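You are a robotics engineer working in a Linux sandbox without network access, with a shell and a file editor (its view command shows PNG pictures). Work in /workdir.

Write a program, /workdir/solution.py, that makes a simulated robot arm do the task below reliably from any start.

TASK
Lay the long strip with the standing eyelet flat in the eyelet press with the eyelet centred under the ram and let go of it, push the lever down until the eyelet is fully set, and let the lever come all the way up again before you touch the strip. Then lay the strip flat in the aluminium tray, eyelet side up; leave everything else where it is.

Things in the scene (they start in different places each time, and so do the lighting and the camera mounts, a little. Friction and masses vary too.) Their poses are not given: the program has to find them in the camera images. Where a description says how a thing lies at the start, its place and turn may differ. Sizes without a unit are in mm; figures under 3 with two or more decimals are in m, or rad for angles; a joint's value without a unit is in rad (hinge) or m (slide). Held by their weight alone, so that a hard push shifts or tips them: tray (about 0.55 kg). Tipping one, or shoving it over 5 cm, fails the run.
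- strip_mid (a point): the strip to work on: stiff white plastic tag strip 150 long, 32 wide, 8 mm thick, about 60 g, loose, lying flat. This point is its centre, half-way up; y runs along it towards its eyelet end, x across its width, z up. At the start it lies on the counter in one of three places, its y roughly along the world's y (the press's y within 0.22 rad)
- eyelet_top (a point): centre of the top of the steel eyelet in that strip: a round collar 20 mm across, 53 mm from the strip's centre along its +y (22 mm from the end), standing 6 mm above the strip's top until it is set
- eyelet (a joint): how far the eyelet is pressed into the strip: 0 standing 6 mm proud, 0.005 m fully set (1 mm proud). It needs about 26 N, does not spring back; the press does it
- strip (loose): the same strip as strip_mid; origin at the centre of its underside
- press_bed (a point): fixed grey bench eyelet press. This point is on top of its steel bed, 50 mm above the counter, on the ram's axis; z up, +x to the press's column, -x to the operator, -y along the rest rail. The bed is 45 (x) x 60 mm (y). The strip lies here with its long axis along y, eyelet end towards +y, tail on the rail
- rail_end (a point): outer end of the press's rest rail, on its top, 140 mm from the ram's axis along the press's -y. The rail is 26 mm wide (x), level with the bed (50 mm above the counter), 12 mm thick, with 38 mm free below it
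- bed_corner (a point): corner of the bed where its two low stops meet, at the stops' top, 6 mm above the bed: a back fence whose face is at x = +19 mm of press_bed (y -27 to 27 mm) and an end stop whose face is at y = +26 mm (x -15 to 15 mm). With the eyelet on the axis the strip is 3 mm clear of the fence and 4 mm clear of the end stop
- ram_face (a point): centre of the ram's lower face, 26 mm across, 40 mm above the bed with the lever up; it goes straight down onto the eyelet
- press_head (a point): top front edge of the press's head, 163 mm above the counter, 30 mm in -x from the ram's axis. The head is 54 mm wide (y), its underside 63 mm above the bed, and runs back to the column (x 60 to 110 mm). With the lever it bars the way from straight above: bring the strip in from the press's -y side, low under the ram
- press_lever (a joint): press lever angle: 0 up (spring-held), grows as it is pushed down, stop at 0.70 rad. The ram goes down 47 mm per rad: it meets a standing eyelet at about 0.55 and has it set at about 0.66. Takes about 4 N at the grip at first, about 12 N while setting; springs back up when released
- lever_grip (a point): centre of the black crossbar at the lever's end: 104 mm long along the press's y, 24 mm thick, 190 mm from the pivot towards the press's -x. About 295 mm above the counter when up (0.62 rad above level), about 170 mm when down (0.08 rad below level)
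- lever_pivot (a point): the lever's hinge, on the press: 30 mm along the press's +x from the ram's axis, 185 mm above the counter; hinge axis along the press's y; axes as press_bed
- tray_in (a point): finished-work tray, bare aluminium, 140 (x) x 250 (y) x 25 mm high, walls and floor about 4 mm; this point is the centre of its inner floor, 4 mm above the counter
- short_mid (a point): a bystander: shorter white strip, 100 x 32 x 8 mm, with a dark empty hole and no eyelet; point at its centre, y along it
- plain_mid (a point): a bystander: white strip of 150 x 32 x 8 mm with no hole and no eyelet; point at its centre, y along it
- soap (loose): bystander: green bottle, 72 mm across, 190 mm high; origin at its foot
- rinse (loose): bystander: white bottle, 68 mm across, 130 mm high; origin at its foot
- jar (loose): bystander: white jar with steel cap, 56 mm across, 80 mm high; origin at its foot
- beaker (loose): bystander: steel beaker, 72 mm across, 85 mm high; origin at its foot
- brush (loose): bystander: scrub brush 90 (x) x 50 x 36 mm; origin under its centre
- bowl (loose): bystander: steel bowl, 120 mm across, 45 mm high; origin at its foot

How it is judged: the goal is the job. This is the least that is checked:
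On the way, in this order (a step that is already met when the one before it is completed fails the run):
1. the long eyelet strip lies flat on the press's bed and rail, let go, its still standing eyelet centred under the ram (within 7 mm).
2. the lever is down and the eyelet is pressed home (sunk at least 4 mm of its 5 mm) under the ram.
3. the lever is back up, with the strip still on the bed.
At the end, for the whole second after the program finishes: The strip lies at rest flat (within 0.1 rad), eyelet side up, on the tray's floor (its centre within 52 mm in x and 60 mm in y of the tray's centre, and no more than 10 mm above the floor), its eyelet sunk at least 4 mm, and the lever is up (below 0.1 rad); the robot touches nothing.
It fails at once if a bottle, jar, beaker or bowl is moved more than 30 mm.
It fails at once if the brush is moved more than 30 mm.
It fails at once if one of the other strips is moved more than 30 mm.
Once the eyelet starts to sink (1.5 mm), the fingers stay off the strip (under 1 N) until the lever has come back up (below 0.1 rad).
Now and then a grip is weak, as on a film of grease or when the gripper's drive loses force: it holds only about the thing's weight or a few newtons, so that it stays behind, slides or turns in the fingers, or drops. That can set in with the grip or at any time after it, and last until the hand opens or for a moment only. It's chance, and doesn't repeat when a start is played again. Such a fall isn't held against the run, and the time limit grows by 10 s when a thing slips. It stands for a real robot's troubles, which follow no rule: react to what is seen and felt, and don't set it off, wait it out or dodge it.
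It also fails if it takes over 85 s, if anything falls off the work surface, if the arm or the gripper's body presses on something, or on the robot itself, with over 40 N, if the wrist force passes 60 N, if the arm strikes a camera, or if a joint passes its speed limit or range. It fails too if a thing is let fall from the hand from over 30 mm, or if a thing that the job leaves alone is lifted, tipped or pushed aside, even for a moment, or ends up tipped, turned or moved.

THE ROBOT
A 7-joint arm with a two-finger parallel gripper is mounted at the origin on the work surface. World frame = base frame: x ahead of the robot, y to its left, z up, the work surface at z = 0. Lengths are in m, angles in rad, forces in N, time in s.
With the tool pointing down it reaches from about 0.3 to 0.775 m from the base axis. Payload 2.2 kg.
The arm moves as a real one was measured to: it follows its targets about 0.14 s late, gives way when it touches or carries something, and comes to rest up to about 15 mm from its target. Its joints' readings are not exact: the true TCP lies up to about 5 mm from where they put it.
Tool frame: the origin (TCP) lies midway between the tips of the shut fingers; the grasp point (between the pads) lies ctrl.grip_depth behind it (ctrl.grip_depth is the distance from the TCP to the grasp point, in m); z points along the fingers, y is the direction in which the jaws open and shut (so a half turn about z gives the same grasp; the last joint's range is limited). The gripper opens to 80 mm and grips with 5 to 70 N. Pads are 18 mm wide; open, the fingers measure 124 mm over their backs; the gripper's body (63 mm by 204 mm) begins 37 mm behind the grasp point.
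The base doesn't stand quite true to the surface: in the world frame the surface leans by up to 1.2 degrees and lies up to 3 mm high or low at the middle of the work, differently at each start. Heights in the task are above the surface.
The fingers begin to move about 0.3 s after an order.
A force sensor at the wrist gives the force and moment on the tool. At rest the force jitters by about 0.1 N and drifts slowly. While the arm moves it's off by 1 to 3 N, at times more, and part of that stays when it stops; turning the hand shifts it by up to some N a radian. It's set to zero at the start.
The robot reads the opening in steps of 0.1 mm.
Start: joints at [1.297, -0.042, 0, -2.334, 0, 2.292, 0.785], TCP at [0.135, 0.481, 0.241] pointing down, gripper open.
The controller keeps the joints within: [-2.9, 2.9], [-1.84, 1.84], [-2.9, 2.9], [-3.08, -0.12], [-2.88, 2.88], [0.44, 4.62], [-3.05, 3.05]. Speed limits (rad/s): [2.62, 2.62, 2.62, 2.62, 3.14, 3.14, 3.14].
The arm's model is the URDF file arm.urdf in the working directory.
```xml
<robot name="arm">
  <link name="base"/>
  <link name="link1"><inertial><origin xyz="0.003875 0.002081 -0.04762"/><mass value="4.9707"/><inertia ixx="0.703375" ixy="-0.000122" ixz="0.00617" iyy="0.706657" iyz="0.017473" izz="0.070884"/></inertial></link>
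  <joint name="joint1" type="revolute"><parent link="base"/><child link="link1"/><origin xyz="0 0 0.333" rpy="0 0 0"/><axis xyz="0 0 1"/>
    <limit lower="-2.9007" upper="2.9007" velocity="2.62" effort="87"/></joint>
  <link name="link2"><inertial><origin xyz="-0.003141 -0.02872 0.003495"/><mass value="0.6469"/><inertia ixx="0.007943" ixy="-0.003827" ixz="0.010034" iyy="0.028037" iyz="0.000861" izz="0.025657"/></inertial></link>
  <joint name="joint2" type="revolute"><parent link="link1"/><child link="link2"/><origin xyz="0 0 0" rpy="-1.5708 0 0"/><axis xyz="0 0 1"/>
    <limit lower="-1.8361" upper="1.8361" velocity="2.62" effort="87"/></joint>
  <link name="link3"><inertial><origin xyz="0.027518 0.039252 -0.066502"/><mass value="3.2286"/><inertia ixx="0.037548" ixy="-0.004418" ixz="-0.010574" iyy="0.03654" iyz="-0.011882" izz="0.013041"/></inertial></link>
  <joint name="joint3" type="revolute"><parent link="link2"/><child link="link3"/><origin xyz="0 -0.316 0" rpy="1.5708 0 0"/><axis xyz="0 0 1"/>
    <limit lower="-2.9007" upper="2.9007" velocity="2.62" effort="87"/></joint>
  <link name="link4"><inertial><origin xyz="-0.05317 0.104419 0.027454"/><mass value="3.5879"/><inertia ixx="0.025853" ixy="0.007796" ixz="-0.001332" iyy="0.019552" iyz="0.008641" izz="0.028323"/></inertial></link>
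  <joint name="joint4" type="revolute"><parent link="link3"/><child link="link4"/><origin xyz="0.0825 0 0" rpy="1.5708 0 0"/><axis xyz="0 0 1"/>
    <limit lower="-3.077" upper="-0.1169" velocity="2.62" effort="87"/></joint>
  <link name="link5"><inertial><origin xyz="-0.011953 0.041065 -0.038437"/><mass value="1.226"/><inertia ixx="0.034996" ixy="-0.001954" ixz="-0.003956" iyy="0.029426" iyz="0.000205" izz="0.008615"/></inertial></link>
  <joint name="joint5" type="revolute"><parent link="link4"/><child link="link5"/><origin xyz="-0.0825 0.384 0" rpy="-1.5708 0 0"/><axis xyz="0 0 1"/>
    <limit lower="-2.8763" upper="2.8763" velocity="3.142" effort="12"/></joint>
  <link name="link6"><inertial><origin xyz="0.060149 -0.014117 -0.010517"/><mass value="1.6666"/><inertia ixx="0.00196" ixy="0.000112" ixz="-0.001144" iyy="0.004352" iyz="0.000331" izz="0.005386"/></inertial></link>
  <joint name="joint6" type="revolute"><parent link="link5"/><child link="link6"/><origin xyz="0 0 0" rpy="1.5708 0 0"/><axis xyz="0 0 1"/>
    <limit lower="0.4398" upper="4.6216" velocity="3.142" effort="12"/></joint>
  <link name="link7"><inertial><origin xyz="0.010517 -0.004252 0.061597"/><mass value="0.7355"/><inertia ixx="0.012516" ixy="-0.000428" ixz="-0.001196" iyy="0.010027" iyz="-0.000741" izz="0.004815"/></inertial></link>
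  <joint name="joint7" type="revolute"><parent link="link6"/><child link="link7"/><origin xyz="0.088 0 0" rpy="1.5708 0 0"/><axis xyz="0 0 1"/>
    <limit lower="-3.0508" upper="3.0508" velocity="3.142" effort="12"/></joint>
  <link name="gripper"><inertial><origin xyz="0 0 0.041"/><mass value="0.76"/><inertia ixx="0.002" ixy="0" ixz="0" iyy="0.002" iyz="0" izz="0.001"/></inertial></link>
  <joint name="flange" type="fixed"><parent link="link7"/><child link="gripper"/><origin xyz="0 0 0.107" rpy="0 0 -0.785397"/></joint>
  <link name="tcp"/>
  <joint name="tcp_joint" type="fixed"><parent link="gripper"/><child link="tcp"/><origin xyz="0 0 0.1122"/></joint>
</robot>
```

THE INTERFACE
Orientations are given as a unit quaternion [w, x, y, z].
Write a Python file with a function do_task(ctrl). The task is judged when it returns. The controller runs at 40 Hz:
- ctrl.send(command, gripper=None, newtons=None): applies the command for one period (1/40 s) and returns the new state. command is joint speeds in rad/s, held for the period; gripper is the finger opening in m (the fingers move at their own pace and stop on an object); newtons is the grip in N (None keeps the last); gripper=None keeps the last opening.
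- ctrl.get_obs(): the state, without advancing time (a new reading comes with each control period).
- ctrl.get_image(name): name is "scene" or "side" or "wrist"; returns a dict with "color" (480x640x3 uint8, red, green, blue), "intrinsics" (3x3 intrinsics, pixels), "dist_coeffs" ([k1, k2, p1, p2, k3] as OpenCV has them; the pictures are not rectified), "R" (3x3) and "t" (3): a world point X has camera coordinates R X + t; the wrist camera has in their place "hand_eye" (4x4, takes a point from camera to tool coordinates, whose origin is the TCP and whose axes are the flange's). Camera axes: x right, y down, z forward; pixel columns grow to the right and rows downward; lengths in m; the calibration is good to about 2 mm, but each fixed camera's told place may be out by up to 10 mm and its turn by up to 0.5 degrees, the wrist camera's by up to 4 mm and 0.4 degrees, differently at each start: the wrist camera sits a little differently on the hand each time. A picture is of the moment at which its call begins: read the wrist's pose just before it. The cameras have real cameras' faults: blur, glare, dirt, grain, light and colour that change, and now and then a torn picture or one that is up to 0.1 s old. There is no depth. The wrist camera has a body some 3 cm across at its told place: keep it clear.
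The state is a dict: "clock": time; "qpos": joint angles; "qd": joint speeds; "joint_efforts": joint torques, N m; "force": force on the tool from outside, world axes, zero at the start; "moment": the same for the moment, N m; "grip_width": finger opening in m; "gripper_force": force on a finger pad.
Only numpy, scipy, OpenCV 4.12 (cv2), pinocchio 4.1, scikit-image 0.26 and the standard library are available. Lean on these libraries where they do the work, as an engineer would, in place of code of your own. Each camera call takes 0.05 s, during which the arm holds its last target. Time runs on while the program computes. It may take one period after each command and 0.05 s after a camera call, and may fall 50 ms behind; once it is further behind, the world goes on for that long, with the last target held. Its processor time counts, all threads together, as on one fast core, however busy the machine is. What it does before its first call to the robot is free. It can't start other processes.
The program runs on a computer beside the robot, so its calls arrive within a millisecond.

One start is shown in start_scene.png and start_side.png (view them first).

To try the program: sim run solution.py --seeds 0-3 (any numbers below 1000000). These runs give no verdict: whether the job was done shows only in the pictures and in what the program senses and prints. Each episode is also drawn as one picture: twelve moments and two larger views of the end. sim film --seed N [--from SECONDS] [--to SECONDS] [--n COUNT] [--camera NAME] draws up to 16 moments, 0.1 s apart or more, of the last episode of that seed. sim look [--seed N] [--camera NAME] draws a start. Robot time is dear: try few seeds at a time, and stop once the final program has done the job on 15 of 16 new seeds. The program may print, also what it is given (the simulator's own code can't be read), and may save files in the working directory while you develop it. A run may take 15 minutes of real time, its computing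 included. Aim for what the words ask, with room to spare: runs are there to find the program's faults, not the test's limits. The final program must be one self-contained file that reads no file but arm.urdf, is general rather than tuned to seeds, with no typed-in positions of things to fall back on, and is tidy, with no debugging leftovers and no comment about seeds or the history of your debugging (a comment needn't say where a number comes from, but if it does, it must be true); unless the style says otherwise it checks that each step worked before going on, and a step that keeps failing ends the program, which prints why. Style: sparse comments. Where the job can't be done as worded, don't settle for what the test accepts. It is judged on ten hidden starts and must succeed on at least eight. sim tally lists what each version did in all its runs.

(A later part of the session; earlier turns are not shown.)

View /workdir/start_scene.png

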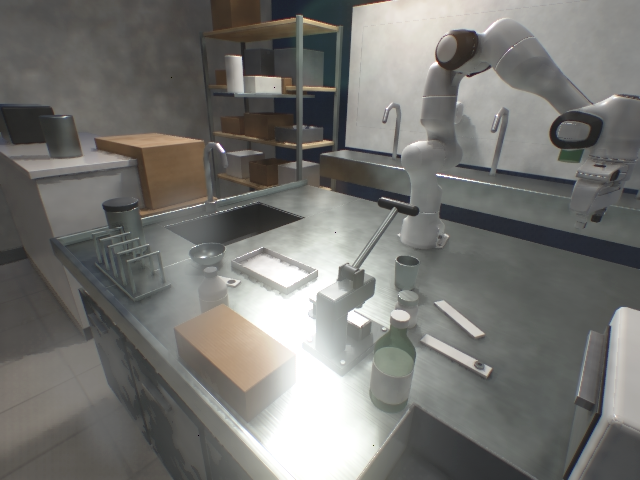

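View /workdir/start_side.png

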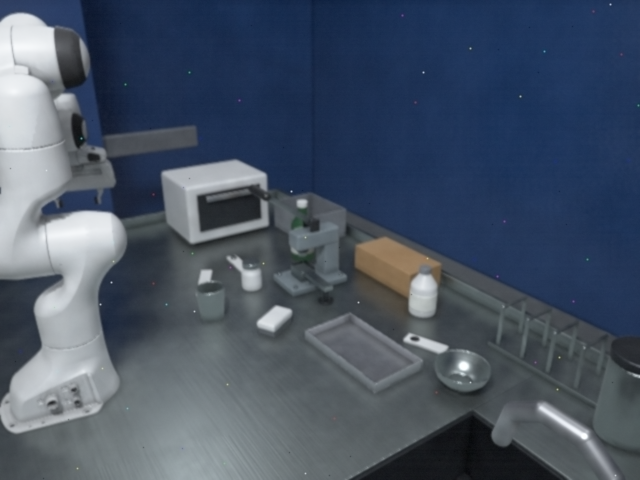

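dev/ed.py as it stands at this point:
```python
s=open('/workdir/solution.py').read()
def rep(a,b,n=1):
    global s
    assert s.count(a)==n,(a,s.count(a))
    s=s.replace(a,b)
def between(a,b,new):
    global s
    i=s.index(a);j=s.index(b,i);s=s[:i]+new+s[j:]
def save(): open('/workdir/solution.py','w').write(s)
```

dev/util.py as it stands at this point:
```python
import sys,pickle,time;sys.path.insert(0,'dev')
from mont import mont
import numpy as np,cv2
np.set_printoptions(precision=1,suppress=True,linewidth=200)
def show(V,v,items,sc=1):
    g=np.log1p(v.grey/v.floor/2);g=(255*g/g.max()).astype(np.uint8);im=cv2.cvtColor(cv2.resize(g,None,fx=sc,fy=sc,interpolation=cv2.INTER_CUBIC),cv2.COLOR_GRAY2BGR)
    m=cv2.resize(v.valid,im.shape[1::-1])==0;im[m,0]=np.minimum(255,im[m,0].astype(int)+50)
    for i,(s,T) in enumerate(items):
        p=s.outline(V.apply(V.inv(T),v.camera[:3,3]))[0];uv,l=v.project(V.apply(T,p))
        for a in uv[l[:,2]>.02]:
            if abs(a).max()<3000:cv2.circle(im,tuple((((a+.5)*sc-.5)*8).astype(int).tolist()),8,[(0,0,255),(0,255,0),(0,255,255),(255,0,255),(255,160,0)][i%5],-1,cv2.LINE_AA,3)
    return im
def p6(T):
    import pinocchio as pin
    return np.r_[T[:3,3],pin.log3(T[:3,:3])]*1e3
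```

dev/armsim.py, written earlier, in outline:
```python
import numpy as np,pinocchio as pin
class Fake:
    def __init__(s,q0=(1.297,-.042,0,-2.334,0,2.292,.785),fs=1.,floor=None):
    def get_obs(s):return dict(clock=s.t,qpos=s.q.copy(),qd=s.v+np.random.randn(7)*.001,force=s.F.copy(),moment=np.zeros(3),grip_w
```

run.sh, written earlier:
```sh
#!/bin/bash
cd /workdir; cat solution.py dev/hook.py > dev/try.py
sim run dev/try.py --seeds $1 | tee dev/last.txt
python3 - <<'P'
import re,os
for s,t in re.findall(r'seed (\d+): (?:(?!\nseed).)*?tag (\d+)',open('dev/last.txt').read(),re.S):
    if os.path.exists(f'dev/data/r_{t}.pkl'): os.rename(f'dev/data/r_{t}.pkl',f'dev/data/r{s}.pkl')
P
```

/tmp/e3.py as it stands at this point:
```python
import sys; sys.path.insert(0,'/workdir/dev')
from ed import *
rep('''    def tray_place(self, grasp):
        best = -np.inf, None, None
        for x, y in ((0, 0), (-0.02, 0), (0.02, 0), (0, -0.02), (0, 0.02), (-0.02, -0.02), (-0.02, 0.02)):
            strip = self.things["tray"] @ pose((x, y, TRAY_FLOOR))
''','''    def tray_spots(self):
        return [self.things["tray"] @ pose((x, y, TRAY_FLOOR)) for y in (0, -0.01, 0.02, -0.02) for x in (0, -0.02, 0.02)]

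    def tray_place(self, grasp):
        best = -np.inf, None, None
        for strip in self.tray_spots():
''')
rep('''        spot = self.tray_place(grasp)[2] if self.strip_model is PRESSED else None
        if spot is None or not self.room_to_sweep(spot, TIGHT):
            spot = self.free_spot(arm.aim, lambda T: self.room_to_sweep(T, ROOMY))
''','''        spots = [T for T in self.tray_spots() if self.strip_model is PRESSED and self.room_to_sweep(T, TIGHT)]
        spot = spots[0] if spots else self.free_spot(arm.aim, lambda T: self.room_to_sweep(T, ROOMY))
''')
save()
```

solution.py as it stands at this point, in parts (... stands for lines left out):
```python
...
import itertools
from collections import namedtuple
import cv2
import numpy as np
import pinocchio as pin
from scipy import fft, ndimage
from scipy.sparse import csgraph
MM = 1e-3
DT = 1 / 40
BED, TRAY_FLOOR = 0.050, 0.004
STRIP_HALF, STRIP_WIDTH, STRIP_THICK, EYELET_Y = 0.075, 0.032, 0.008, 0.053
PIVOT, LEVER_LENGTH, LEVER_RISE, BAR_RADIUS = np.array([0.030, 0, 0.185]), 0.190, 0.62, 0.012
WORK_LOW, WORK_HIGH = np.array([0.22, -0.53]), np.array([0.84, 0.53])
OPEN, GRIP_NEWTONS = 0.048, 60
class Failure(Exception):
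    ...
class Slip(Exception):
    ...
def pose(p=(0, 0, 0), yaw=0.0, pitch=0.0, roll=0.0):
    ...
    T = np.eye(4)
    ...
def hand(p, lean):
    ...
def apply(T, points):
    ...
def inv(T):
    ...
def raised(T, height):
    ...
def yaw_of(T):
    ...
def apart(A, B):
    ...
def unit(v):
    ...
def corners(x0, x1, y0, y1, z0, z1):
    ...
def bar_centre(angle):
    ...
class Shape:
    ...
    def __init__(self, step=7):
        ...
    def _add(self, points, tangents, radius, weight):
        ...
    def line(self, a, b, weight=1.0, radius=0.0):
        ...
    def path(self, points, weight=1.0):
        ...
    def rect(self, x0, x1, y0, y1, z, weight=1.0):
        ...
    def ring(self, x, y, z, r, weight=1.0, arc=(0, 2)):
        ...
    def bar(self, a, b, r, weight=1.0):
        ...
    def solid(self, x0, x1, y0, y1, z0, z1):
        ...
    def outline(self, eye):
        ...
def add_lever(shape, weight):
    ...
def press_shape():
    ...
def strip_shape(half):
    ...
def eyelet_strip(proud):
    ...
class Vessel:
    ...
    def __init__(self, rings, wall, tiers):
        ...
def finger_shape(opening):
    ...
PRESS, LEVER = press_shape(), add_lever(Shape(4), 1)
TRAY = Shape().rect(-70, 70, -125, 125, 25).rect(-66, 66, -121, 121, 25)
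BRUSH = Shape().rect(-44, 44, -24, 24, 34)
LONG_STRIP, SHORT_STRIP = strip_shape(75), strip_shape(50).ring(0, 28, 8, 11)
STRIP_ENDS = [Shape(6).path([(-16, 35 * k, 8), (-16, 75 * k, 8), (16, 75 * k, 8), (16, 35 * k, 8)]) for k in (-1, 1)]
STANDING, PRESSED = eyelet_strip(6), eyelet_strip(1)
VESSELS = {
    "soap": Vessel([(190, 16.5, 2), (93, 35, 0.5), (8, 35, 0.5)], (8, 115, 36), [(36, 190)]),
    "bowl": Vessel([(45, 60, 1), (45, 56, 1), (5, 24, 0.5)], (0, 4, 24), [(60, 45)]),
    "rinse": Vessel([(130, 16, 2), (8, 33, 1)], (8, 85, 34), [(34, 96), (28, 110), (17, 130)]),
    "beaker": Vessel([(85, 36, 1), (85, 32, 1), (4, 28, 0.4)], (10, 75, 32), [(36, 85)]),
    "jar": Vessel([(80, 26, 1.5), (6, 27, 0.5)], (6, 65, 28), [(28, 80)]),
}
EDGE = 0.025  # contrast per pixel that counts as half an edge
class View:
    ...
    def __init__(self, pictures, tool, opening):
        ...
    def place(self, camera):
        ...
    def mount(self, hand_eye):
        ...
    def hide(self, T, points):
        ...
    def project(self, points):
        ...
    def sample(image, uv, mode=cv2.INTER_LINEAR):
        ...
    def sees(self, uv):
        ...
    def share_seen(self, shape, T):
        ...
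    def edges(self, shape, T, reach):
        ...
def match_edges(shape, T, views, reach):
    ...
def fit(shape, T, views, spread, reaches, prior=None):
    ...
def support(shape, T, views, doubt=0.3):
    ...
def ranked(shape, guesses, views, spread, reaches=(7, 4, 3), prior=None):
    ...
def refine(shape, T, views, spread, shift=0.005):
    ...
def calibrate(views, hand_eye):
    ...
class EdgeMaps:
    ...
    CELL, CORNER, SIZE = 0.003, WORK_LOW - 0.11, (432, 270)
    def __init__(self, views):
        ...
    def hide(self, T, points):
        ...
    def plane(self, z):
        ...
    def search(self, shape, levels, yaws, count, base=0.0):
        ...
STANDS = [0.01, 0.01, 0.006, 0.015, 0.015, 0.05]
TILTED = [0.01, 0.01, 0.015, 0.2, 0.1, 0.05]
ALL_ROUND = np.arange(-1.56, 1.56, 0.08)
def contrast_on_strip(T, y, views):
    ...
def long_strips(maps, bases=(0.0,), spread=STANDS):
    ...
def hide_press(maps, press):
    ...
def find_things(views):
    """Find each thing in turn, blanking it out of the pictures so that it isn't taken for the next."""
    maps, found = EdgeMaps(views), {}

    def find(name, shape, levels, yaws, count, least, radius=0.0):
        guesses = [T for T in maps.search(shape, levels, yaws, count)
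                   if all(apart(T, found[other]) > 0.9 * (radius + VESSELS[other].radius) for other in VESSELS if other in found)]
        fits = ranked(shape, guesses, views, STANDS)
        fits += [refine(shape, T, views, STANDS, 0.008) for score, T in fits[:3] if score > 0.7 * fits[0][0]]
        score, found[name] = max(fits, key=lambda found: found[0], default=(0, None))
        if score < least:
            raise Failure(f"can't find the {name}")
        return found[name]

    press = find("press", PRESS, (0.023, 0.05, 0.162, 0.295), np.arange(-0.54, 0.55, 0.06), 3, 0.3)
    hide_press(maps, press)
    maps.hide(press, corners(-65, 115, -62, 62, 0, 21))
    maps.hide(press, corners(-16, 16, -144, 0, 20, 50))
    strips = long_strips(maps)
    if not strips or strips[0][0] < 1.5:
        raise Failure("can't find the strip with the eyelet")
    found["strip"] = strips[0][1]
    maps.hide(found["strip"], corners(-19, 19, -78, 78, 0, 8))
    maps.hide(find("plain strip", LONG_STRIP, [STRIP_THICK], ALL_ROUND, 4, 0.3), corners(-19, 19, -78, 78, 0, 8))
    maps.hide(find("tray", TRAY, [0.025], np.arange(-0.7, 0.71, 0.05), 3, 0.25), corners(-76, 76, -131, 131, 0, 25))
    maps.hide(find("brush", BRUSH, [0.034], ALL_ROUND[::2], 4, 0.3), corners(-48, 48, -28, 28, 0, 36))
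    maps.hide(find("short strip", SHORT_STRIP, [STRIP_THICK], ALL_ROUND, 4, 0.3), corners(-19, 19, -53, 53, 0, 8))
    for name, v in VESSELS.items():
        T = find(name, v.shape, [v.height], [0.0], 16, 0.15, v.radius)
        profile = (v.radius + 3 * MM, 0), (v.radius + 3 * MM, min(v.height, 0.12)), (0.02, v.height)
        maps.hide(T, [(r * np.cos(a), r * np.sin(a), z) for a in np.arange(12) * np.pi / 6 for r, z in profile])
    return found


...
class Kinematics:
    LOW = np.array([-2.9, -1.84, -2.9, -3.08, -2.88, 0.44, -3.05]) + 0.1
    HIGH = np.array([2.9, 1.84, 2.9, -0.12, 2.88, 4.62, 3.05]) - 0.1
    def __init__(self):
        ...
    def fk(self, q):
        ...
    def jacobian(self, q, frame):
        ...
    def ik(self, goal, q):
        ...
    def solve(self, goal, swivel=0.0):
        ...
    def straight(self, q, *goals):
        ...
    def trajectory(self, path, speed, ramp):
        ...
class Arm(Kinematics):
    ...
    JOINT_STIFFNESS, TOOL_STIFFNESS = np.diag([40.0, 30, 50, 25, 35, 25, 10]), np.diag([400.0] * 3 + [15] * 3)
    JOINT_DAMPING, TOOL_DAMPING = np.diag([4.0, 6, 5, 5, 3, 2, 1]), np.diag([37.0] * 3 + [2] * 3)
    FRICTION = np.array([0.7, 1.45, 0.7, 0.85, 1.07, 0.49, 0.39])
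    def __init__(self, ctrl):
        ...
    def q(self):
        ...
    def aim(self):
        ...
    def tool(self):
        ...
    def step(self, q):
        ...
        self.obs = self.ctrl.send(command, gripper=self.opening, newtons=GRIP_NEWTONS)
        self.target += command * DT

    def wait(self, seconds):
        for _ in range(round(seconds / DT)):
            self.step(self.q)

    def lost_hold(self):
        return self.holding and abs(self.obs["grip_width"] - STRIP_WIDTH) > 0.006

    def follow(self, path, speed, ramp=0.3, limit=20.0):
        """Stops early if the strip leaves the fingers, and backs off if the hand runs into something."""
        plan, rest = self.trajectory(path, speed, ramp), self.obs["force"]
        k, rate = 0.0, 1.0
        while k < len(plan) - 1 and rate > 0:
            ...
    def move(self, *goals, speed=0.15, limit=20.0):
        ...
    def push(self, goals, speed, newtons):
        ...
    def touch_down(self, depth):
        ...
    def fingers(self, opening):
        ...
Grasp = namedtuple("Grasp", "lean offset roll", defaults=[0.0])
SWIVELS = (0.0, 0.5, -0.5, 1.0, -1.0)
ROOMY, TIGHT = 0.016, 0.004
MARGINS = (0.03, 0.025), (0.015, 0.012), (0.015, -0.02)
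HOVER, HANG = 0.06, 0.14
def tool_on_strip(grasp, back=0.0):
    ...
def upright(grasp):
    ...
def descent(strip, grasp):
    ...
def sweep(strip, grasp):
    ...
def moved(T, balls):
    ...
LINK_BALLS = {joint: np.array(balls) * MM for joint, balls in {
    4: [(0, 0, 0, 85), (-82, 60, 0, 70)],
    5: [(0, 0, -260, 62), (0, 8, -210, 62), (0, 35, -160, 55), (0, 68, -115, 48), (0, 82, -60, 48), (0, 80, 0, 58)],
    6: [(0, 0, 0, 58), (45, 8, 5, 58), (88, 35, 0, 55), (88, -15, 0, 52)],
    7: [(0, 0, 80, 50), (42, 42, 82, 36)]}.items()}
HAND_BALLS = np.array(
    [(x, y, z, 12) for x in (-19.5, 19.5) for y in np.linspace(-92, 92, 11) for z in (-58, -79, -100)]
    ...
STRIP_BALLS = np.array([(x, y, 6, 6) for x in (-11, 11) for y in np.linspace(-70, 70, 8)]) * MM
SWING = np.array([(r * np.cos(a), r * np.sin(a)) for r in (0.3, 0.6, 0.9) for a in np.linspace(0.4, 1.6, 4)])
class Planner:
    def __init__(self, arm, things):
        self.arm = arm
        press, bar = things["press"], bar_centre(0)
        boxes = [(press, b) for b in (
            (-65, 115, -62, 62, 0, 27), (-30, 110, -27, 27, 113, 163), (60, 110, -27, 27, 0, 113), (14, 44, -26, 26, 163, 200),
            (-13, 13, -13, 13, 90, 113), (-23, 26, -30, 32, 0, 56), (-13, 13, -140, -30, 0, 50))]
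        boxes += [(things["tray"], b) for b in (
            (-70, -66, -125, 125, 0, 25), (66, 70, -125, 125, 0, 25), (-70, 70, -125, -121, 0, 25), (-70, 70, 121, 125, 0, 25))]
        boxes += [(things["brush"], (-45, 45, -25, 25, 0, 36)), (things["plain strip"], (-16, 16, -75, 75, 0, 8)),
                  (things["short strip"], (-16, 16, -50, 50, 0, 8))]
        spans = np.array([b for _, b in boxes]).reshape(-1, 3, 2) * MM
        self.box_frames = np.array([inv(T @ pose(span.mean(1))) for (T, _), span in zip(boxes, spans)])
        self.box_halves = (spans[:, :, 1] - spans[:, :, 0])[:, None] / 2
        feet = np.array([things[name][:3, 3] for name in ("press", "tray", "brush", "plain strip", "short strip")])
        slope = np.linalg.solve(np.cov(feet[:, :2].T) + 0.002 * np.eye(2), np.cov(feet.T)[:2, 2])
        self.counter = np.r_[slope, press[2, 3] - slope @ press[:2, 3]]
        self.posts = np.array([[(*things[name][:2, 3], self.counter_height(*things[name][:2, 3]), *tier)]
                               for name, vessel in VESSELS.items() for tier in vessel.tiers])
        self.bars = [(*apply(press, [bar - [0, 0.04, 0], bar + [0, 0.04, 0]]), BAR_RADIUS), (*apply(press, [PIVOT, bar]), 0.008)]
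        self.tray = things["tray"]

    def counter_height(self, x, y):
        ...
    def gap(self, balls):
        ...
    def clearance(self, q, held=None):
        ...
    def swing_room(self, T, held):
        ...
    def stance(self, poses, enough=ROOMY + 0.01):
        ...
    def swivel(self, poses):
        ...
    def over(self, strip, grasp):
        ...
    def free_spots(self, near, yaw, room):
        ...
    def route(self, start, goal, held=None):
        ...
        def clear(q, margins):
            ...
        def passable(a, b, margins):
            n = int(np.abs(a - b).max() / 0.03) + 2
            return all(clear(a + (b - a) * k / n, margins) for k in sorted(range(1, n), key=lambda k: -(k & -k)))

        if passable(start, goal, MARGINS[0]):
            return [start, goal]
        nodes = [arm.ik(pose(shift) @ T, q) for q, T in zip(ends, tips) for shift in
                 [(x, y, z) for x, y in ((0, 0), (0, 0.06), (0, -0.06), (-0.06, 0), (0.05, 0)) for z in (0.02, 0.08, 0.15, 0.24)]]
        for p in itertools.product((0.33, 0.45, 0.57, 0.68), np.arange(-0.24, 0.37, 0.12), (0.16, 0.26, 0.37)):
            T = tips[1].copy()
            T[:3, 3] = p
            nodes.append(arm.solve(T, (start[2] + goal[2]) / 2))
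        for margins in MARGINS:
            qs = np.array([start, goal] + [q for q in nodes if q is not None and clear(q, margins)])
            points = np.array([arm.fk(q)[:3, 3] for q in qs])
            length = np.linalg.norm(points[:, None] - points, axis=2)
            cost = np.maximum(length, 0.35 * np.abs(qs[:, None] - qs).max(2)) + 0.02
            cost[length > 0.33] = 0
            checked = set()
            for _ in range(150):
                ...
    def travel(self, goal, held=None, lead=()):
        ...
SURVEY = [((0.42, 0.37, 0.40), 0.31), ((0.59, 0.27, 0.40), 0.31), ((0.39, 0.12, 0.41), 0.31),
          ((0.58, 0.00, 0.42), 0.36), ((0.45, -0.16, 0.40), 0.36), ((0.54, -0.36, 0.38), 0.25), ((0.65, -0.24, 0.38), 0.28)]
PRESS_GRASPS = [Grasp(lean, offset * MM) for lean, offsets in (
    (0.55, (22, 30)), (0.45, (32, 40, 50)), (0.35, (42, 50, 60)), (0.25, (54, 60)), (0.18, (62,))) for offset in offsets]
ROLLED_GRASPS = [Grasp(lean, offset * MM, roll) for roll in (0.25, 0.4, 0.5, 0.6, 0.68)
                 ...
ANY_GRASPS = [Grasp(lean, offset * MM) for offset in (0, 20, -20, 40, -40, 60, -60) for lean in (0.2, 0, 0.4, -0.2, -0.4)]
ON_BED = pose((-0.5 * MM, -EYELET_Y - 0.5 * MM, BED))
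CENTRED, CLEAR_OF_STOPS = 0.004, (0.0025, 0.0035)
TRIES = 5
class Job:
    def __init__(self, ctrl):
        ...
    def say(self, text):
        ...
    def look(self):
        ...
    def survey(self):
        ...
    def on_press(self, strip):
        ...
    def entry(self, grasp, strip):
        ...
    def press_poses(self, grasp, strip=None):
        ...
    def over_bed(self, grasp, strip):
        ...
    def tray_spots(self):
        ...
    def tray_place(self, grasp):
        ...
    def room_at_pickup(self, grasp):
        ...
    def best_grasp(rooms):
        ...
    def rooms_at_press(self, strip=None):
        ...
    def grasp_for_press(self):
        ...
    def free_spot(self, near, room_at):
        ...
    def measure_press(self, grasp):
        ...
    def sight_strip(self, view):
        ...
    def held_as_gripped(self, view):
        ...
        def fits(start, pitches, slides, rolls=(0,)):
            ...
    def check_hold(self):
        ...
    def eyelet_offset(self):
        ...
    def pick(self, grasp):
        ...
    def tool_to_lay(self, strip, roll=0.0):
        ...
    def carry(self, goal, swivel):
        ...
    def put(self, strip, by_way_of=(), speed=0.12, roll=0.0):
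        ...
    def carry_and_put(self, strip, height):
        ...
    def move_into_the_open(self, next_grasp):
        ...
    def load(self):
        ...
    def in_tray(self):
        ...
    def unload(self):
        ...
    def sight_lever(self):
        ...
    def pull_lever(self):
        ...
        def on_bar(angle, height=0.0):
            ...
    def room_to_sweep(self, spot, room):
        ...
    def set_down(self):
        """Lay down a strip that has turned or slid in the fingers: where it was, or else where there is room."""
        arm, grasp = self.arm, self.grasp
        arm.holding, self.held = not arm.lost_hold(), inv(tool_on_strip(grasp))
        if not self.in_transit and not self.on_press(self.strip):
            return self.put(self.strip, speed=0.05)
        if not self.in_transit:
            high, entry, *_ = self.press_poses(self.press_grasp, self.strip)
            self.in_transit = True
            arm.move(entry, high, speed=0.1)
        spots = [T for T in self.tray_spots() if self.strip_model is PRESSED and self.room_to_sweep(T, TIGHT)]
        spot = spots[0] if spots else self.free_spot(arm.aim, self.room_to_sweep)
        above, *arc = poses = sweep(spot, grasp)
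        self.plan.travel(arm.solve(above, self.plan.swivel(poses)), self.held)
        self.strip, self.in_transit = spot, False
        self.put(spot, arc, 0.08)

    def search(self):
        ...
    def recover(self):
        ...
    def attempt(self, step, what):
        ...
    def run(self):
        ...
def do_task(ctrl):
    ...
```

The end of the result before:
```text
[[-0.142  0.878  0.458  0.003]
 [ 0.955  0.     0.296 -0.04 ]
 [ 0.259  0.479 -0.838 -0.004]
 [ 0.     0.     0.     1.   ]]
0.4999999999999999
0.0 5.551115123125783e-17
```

```bash
cd /workdir && cat > /tmp/e6.py <<'P'
import sys; sys.path.insert(0,'/workdir/dev')
from ed import *
rep('''    def lost_hold(self):
        return self.holding and abs(self.obs["grip_width"] - STRIP_WIDTH) > 0.006
''','''    def at_strip_width(self):
        return abs(self.obs["grip_width"] - STRIP_WIDTH) < 0.006

    def lost_hold(self):
        return self.holding and not self.at_strip_width()
''')
rep('arm.holding, self.held = not arm.lost_hold(), inv','arm.holding, self.held = arm.at_strip_width(), inv')
rep('''            high, entry, *_ = self.press_poses(self.press_grasp, self.strip)
            self.in_transit = True
            arm.move(entry, high, speed=0.1)
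''','''            entry = self.tool_to_lay(self.entry(self.press_grasp, self.strip), self.press_grasp.roll)
            self.in_transit = True
            arm.move(entry, raised(entry, 0.105), speed=0.1)
''')
save()
P
python3 /tmp/e6.py; cat > dev/lay.py <<'P'
from util import *
sys.path.insert(0,'.')
import solution as V
from solution import *
from armsim import Fake
from multiprocessing import Pool
def layout(seed):
    r=np.random.default_rng(seed);U=r.uniform
    def pts(n,T):
        if n in VESSELS: return np.array([[*T[:2,3],VESSELS[n].radius]])
        bx={'press':[(-65,115,-62,62),(-22,22,-148,-60)],'tray':[(-70,70,-125,125)],'brush':[(-45,45,-25,25)],'short strip':[(-16,16,-50,50)]}.get(n,[(-16,16,-75,75)])
        p=np.array([(x,y,0) for b in bx for x in np.linspace(b[0],b[1],8) for y in np.linspace(b[2],b[3],12)])*MM
        return np.c_[apply(T,p)[:,:2],np.zeros(len(p))]
    while True:
        places=[((.38,.48),(.19,.43)),((.5,.65),(.23,.39)),((.51,.67),(-.34,-.2))];o=r.permutation(3)
        R={'press':((.55,.66),(-.065,.15),.22),'tray':((.345,.53),(-.365,-.21),.15),'strip':(*places[o[0]],.2),'plain strip':(*places[o[1]],.2),'short strip':(*places[o[2]],.2),
           'brush':((.41,.51),(-.075,-.01),.5),'soap':((.69,.76),(.22,.31),0),'bowl':((.615,.705),(-.49,-.415),0),'rinse':((.72,.8),(-.25,-.155),0),'beaker':((.325,.4),(.04,.145),0),'jar':((.345,.58),(.035,.23),0)}
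        f={};P=[]
        for n,(x,y,a) in R.items():
            for _ in range(40):
                T=pose((U(*x),U(*y),0),U(-a,a));p=pts(n,T)
                if all((np.linalg.norm(p[:,None,:2]-q[:,:2],axis=2)-p[:,2:]-q[:,2]).min()>.018 for q in P):break
            else:break
            f[n]=T;P.append(p)
        else:return f
class A(Arm):
    def step(s,q):
        s.recent=[q]*3;s.n+=1
        w=.0315 if s.opening==0 and s.grab else s.opening
        s.obs=dict(s.obs,qpos=q,clock=s.n/40,grip_width=w)
        if s.n%2==0 and s.job.plan is not None and not s.lever:
            c=s.job.plan.clearance(q)
            if c<s.low[0]:s.low=(c,s.n/40,s.job.last)
    def push(s,goals,speed,n):s.wait(.8);return False
class J(Job):
    def say(s,t):s.log.append(t)
    def look(s):s.arm.wait(.35)
    def sight_strip(s,v):pass
    def check_hold(s):s.look()
    def eyelet_offset(s):s.look();return np.zeros(2)
    def sight_lever(s):s.look();return s.press
    def survey(s):
        s.arm.recent=[s.arm.solve(hand(*SURVEY[-1]))]*3;s.arm.n=440;s.press,s.strip=s.things['press'],s.things['strip'];s.plan=Planner(s.arm,s.things)
    def pull_lever(s):
        s.last='lever';m=s.arm.move;s.arm.grab=False
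        def mv(*a,**k):s.arm.lever=True;m(*a,**k)
        s.arm.move=mv;Job.pull_lever(s);del s.arm.move;s.arm.lever=False;s.arm.grab=True;return True
    def pick(s,g):s.last='pick%d'%len(s.picks);s.picks.append(tuple(g));Job.pick(s,g);s.last+='+'
V.refine=lambda shape,T,*a:(1,T)
def run(seed):
    f=layout(seed) if isinstance(seed,int) else pickle.load(open(f'dev/data/r{seed}.pkl','rb'))['things']
    j=J(Fake());j.arm=A(Fake());j.arm.job=j;j.arm.n=0;j.arm.low=(1,);j.arm.lever=False;j.arm.grab=True;j.log=[];j.picks=[];j.things=f;j.last='measure';t=time.process_time();err=''
    try:j.run()
    except Failure as e:err=str(e)
    return seed,err,j.arm.low,j.arm.n/40,time.process_time()-t,j.picks,j.last,(apply(inv(f['press']),f['rinse'][:3,3])[:2]*1e3).round(),(f['strip'][:2,3]*1e3).round()
if __name__=='__main__':
    n=int(sys.argv[1])
    with Pool(8) as p:R=p.map(run,['100','101']+list(range(n)),1)
    for r in R:
        if r[1] or r[2][0]<.004 or isinstance(r[0],str):print(r[0],r[1],'low %.0f'%(r[2][0]*1e3),r[2][1:],'T %.0f cpu %.1f'%r[3:5],*r[5:])
    ok=[r for r in R if not r[1]];print('ok',len(ok),'of',len(R),'T',np.percentile([r[3]+r[4] for r in ok],[50,90,100]),'cpu',np.percentile([r[4] for r in ok],[50,100]),'rolled',sorted(r[5][-1][2] for r in ok if r[5][-1][2]),'staged',sum(len(r[5])>2 for r in ok))
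P
nproc; OMP_NUM_THREADS=1 python3 dev/lay.py 200
```

```text
4
100  low 16 (56.85, 'pick2+') T 58 cpu 1.7 [(0.2, 0.0, 0.0), (0.55, 0.022, 0.0), (0.45, 0.032, 0.0)] pick2+ [ 184. -216.] [ 646. -305.]
101  low 11 (39.4, 'pick1') T 47 cpu 1.9 [(0.45, 0.03, 0.6), (0.45, 0.03, 0.6)] pick1+ [  92. -125.] [ 565. -234.]
36 no clear route low 57 (13.65, 'measure') T 14 cpu 1.7 [(-0.4, 0.0, 0.0)] pick0 [ 162. -333.] [468. 249.]
68 no room for the hand at the strip low 29 (13.4, 'measure') T 14 cpu 0.3 [(0.2, 0.04, 0.0)] pick0 [  52. -275.] [592. 258.]
69 no clear route low 48 (13.25, 'measure') T 14 cpu 1.0 [(-0.4, 0.0, 0.0)] pick0 [ 123. -305.] [424. 192.]
88 no clear route low 38 (13.3, 'measure') T 14 cpu 1.3 [(0.2, 0.0, 0.0)] pick0 [ 146. -314.] [547. 263.]
94 no clear route low 57 (13.6, 'measure') T 14 cpu 1.0 [(0, 0.0, 0.0)] pick0 [ 191. -294.] [469. 263.]
ok 197 of 202 T [56.3 60.6 62.3] cpu [1.7 2.8] rolled [0.25, 0.4, 0.4, 0.4, 0.4, 0.4, 0.5, 0.5, 0.5, 0.5, 0.5, 0.5, 0.5, 0.5, 0.6, 0.6, 0.68] staged 100
```

```bash
cd /workdir && cat > dev/t18.py <<'P'
from lay import *
for seed in map(int,sys.argv[1:]):
    f=layout(seed);j=J(Fake());j.things=f;j.press=f['press'];j.strip=f['strip'];j.plan=Planner(j.arm,f)
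    print(seed,{n:(apply(inv(f['strip']),f[n][:3,3])[:2]*1e3).round().tolist() for n in('press','jar','beaker','soap')},'yaw',round(yaw_of(f['strip']),2))
    R={g:j.room_at_pickup(g) for g in ANY_GRASPS};g=j.best_grasp({g:r[0] for g,r in R.items()});q=R[g][1]
    print('  ',g,R[g][0]*1e3,q,sorted([round(r[0]*1e3) for r in R.values() if r[0]>-1])[::-1])
    if q is not None:
        T=j.arm.fk(q)
        for x,y in ((0,0),(0,.06),(0,-.06),(-.06,0),(.05,0),(0,.12)):
            print('    ',x,y,[None if (a:=j.arm.ik(pose((x,y,z))@T,q)) is None else round(j.plan.clearance(a)*1e3) for z in (0,.02,.05,.08,.15,.24,.32)])
P
python3 dev/t18.py 36 68 69 88 94
```

```text
36 {'press': [142.0, -103.0], 'jar': [-106.0, -58.0], 'beaker': [-100.0, -217.0], 'soap': [265.0, 93.0]} yaw -0.14
   Grasp(lean=-0.4, offset=0.0, roll=0.0) 24.328415474261647 [ 0.6  0.5  0.  -2.1 -0.4  2.3  0.2] [28, 28, 25, 25, 25, 24, 22, 22, 22, 20, 20, 13, 5, 1, 1, -18, -28, -45]
     0 0 [41, 44, 54, 70, 59, 68, 111]
     0 0.06 [70, 78, 78, 99, 115, 122, 154]
     0 -0.06 [-5, 0, 15, 12, 5, 22, 88]
     -0.06 0 [25, 28, 48, 75, 50, 70, 113]
     0.05 0 [33, 36, 46, 62, 65, 73, 115]
     0 0.12 [24, 40, 40, 55, 55, 118, 170]
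68 {'press': [57.0, -183.0], 'jar': [-129.0, -50.0], 'beaker': [-183.0, -161.0], 'soap': [111.0, 25.0]} yaw -0.13
   Grasp(lean=0.2, offset=0.04, roll=0.0) 0.39875405444684753 [ 0.3  0.6  0.  -2.   0.4  2.6 -0.6] [0, 0]
     0 0 [13, 13, 13, 16, 73, 107, 158]
     0 0.06 [-21, -21, -21, -1, 58, 129, 201]
     0 -0.06 [-25, -31, -23, -1, 27, 59, 124]
     -0.06 0 [4, 13, 23, 37, 63, 100, 153]
     0.05 0 [-6, -6, 3, 8, 42, 117, 165]
     0 0.12 [-10, -10, -8, -4, 64, 139, 196]
69 {'press': [179.0, -84.0], 'jar': [67.0, -62.0], 'beaker': [-47.0, -132.0], 'soap': [335.0, 69.0]} yaw 0.07
   Grasp(lean=-0.4, offset=0.0, roll=0.0) 26.955872109109098 [ 0.5  0.3  0.  -2.4 -0.6  2.4  0.1] [87, 74, 67, 55, 53, 47, 36, 35, 27, 20, 15, 12, 7, 3, -1, -10, -13, -14]
     0 0 [44, 46, 60, 55, 32, 44, 97]
     0 0.06 [92, 95, 103, 109, 90, 100, 134]
     0 -0.06 [6, 15, 21, 0, -22, 17, 86]
     -0.06 0 [56, 71, 82, 68, 40, 69, 124]
     0.05 0 [22, 25, 37, 39, 29, 44, 97]
     0 0.12 [74, 74, 74, 97, 109, 122, 183]
88 {'press': [110.0, -163.0], 'jar': [-22.0, -217.0], 'beaker': [-164.0, -207.0], 'soap': [201.0, 19.0]} yaw -0.18
   Grasp(lean=0.2, offset=0.0, roll=0.0) 28.12113358197776 [ 0.4  0.5  0.  -2.1  0.4  2.7 -0.5] [65, 61, 61, 57, 55, 55, 53, 51, 50, 50, 49, 47, 47, 46, 44, 44, 44, 43, 40, 39, 37, 37, 34, 33, 33, 28, 28, 22, 13, 3, -6, -15, -24, -40, -48]
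     0 0 [28, 26, 32, 45, 79, 116, 164]
     0 0.06 [72, 72, 72, 72, 101, 164, 208]
     0 -0.06 [-26, -28, -15, 7, 31, 66, 121]
     -0.06 0 [37, 42, 49, 58, 74, 106, 158]
     0.05 0 [12, 12, 12, 16, 72, 123, 170]
     0 0.12 [91, 91, 91, 91, 91, 132, 169]
94 {'press': [133.0, -202.0], 'jar': [-70.0, -194.0], 'beaker': [-107.0, -121.0], 'soap': [281.0, -52.0]} yaw 0.19
   Grasp(lean=0, offset=0.0, roll=0.0) 39.00000002331967 [ 0.5  0.4  0.  -2.3 -0.   2.7 -0.5] [59, 51, 50, 46, 45, 44, 43, 40, 39, 39, 38, 38, 36, 36, 35, 34, 32, 31, 27, 27, 19, 18, 15, 8, 7, 0, -8, -17, -23, -30]
     0 0 [52, 53, 59, 61, 71, 93, 136]
     0 0.06 [92, 96, 101, 110, 124, 145, 186]
     0 -0.06 [9, 10, 12, 12, 16, 47, 97]
     -0.06 0 [72, 82, 93, 86, 85, 102, 156]
     0.05 0 [24, 25, 33, 48, 60, 85, 130]
     0 0.12 [68, 68, 68, 68, 68, 127, 167]
```

```bash
cd /workdir && cat > dev/t19.py <<'P'
from lay import *
d0=V.csgraph.dijkstra;N=[0]
class C:
    @staticmethod
    def dijkstra(*a,**k):N[0]+=1;return d0(*a,**k)
V.csgraph=C
r0=Planner.route
def r1(s,a,b,h=None):
    N[0]=0;t=time.process_time()
    try:return r0(s,a,b,h)
    except Failure: print('  FAIL from',s.arm.fk(a)[:3,3]*1e3,a,s.clearance(a)*1e3,'to',b);raise
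    finally:
        if N[0]>40:print('   iters',N[0],'%.2f'%(time.process_time()-t))
Planner.route=r1
for s in (36,69,88,94,1,2,3,4,5):print(s,run(s)[1])
P
python3 dev/t19.py
```

```text
  FAIL from [588.6  16.8 105.7] [-0.1  0.5  0.  -2.   0.8  2.3 -1.4] 56.64034223943693 to [ 0.6  0.5  0.  -2.1 -0.4  2.3  0.2]
   iters 450 0.47
36 no clear route
  FAIL from [618.9  11.  105.7] [-0.1  0.6  0.  -1.8  0.7  2.2 -1.5] 56.640364239773106 to [ 0.5  0.3  0.  -2.4 -0.6  2.4  0.1]
   iters 450 0.46
69 no clear route
  FAIL from [636.  -27.1 105.7] [-0.2  0.6  0.  -1.7  0.6  2.1 -1.4] 45.48546262392562 to [ 0.4  0.5  0.  -2.1  0.4  2.7 -0.5]
   iters 450 0.71
88 no clear route
  FAIL from [614.3 -18.  105.7] [-0.1  0.5  0.  -2.   0.8  2.3 -1.3] 56.64034224377524 to [ 0.5  0.4  0.  -2.3 -0.   2.7 -0.5]
   iters 450 0.52
94 no clear route
   iters 79 0.21
   iters 75 0.25
1 
   iters 44 0.19
   iters 119 0.39
2 
3 
   iters 41 0.19
4 
   iters 113 0.21
   iters 58 0.36
5
```

```bash
cd /workdir && sed -i 's/for _ in range(150):/for _ in range(1000):/' solution.py && python3 dev/t19.py && OMP_NUM_THREADS=1 python3 dev/lay.py 400 && dev/run.sh 101
```

```text
   iters 209 0.21
   iters 71 0.31
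36 
   iters 227 0.26
   iters 88 0.25
69 
   iters 161 0.29
   iters 58 0.22
88 
   iters 197 0.27
   iters 48 0.23
94 
   iters 79 0.21
   iters 75 0.27
1 
   iters 44 0.20
   iters 119 0.41
2 
3 
   iters 41 0.19
4 
   iters 113 0.19
   iters 58 0.34
5 
100  low 16 (56.85, 'pick2+') T 58 cpu 1.7 [(0.2, 0.0, 0.0), (0.55, 0.022, 0.0), (0.45, 0.032, 0.0)] pick2+ [ 184. -216.] [ 646. -305.]
101  low 11 (39.4, 'pick1') T 47 cpu 1.8 [(0.45, 0.03, 0.6), (0.45, 0.03, 0.6)] pick1+ [  92. -125.] [ 565. -234.]
68 no room for the hand at the strip low 29 (13.4, 'measure') T 14 cpu 0.3 [(0.2, 0.04, 0.0)] pick0 [  52. -275.] [592. 258.]
229 no room for the hand at the strip low 27 (13.7, 'measure') T 14 cpu 0.8 [(0.2, 0.0, 0.0)] pick0 [ 102. -175.] [ 566. -284.]
249  low 4 (28.05, 'pick0+') T 50 cpu 2.2 [(0.3, 0.042, 0.5), (0.3, 0.042, 0.5)] pick1+ [ 117. -131.] [398. 379.]
268 no room for the hand at the strip low 56 (13.25, 'measure') T 14 cpu 0.6 [(0.4, 0.04, 0.0)] pick0 [ 140. -314.] [ 619. -309.]
282 no room for the hand at the strip low 57 (13.6, 'measure') T 14 cpu 0.5 [(0.2, 0.06, 0.0)] pick0 [ 177. -267.] [619. 251.]
291 no room for the hand at the strip low 57 (13.6, 'measure') T 14 cpu 0.3 [(0.2, 0.0, 0.0)] pick0 [ 236. -210.] [ 559. -337.]
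298 no room for the hand at the strip low 33 (13.3, 'measure') T 14 cpu 0.4 [(-0.4, -0.02, 0.0)] pick0 [  59. -267.] [ 560. -253.]
ok 396 of 402 T [56.4 60.9 63.6] cpu [1.7 3.5] rolled [0.25, 0.4, 0.4, 0.4, 0.4, 0.4, 0.4, 0.4, 0.4, 0.4, 0.4, 0.5, 0.5, 0.5, 0.5, 0.5, 0.5, 0.5, 0.5, 0.5, 0.5, 0.5, 0.5, 0.5, 0.5, 0.5, 0.5, 0.6, 0.6, 0.68] staged 205
seed 101: ran (51.13 s, 5.16 s of it while the program computed)
  peaks (forces smoothed over 0.04 s; joint_speed as a share of its limit): {'wrist_N': 26.73, 'joint_speed': 0.55}
  printed:
      8.2 s  found the press at [ 0.653 -0.061], the strip at [ 0.565 -0.234] and the tray at [ 0.436 -0.336]
            fit PRESS [7] 0.39 [ 0.9  1.2  1.5 -1.1 -2.   8. ]
            fit PRESS [7, 8] 0.41 [ 0.   0.6 -0.6 -7.7  0.2  0.7]
     14.3 s  pick Grasp(lean=0.3, offset=0.042, roll=0.6) room 14
                marks 0.49        fit STANDING [9] 0.52 [ 0.8 -0.2  1.3 -0.2 -0.2  1.6]
                marks 0.36        hold 10 0.26 [-0.3  0.3 -0.  -0.1 -0.   2.7]
                marks 0.31        hold 10 0.25 [-0.  27.2  0.  -0.1 -0.1  0.4]
                marks 0.21        hold 10 0.28 [   0.2    4.6  -12.1 -270.1   -0.5   -3.8]
     19.8 s    picked w=31.1
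                marks 0.59        hold 11 0.3 [-0.3  0.2 -0.1  0.2 -0.   6.1]
                marks 0.17        hold 11 0.22 [ 0.1  1.2 -0.1  0.  -0.   3.5]
                marks 0.30        hold 11 0.29 [   0.1    0.3  -11.4 -269.8   -0.9   -6.4]
                marks 0.54        hold 12 0.32 [-0.2  0.2 -0.2  0.3 -0.   6.5]
                marks 0.00        hold 12 0.25 [ 0.1 20.  -0.2  0.3 -0.1  2.1]
                marks 0.52        hold 12 0.3 [  -0.9    5.2  -12.2 -269.4    1.6   12.2]
                marks 0.55        fit STANDING [13] 0.42 [ -4.3   0.9  -0.1   0.4   0.3 -15.9]
     26.6 s  strip on the bed, eyelet [-2.9  0.8] mm from the ram's axis
            fit LEVER [14] 0.58 [-0.  -2.8 -0.7  0.   0.  -1.2]
     37.1 s  lever pushed to 0.667 rad with 25 N
            fit LEVER [15] 0.56 [ 0.2 -2.7 -0.4  0.   0.  -0.6]
     37.3 s  pick Grasp(lean=0.45, offset=0.03, roll=0.6) room 15
                marks 0.58        fit PRESSED [16] 0.45 [0.  0.  0.2 0.6 0.2 2.6]
                marks 0.24        hold 17 0.29 [   0.8   -3.4    2.1    1.5 -605.6   -6. ]
                marks 0.09        hold 17 0.28 [-0.1 29.1 -0.  -0.2 -2.1 -1.8]
                marks 0.17        hold 17 0.22 [   0.9    6.5   -8.1 -269.9   32.3    6.4]
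     43.6 s    picked w=26.9
                marks 0.30        hold 18 0.21 [ -0.3  -0.5  -1.   -0.3 -22.1   0. ]
                marks 0.07        hold 18 0.25 [-0.3 30.  -2.4  0.5 86.8 -1.5]
                marks 0.16        hold 18 0.13 [   0.1    7.3   -9.6 -270.2   20.8   -1.6]
                marks 0.68        fit PRESSED [19] 0.55 [ 2.3 -0.  -3.7 -0.5 -0.2 24.2]
     49.8 s  strip at [ 2. 20.] mm from the tray's centre
     49.8 s  done
    tag 42366 steps 42.7
seed 101 drawn, picture: /workdir/pics/film_41_101.png
1 run
```

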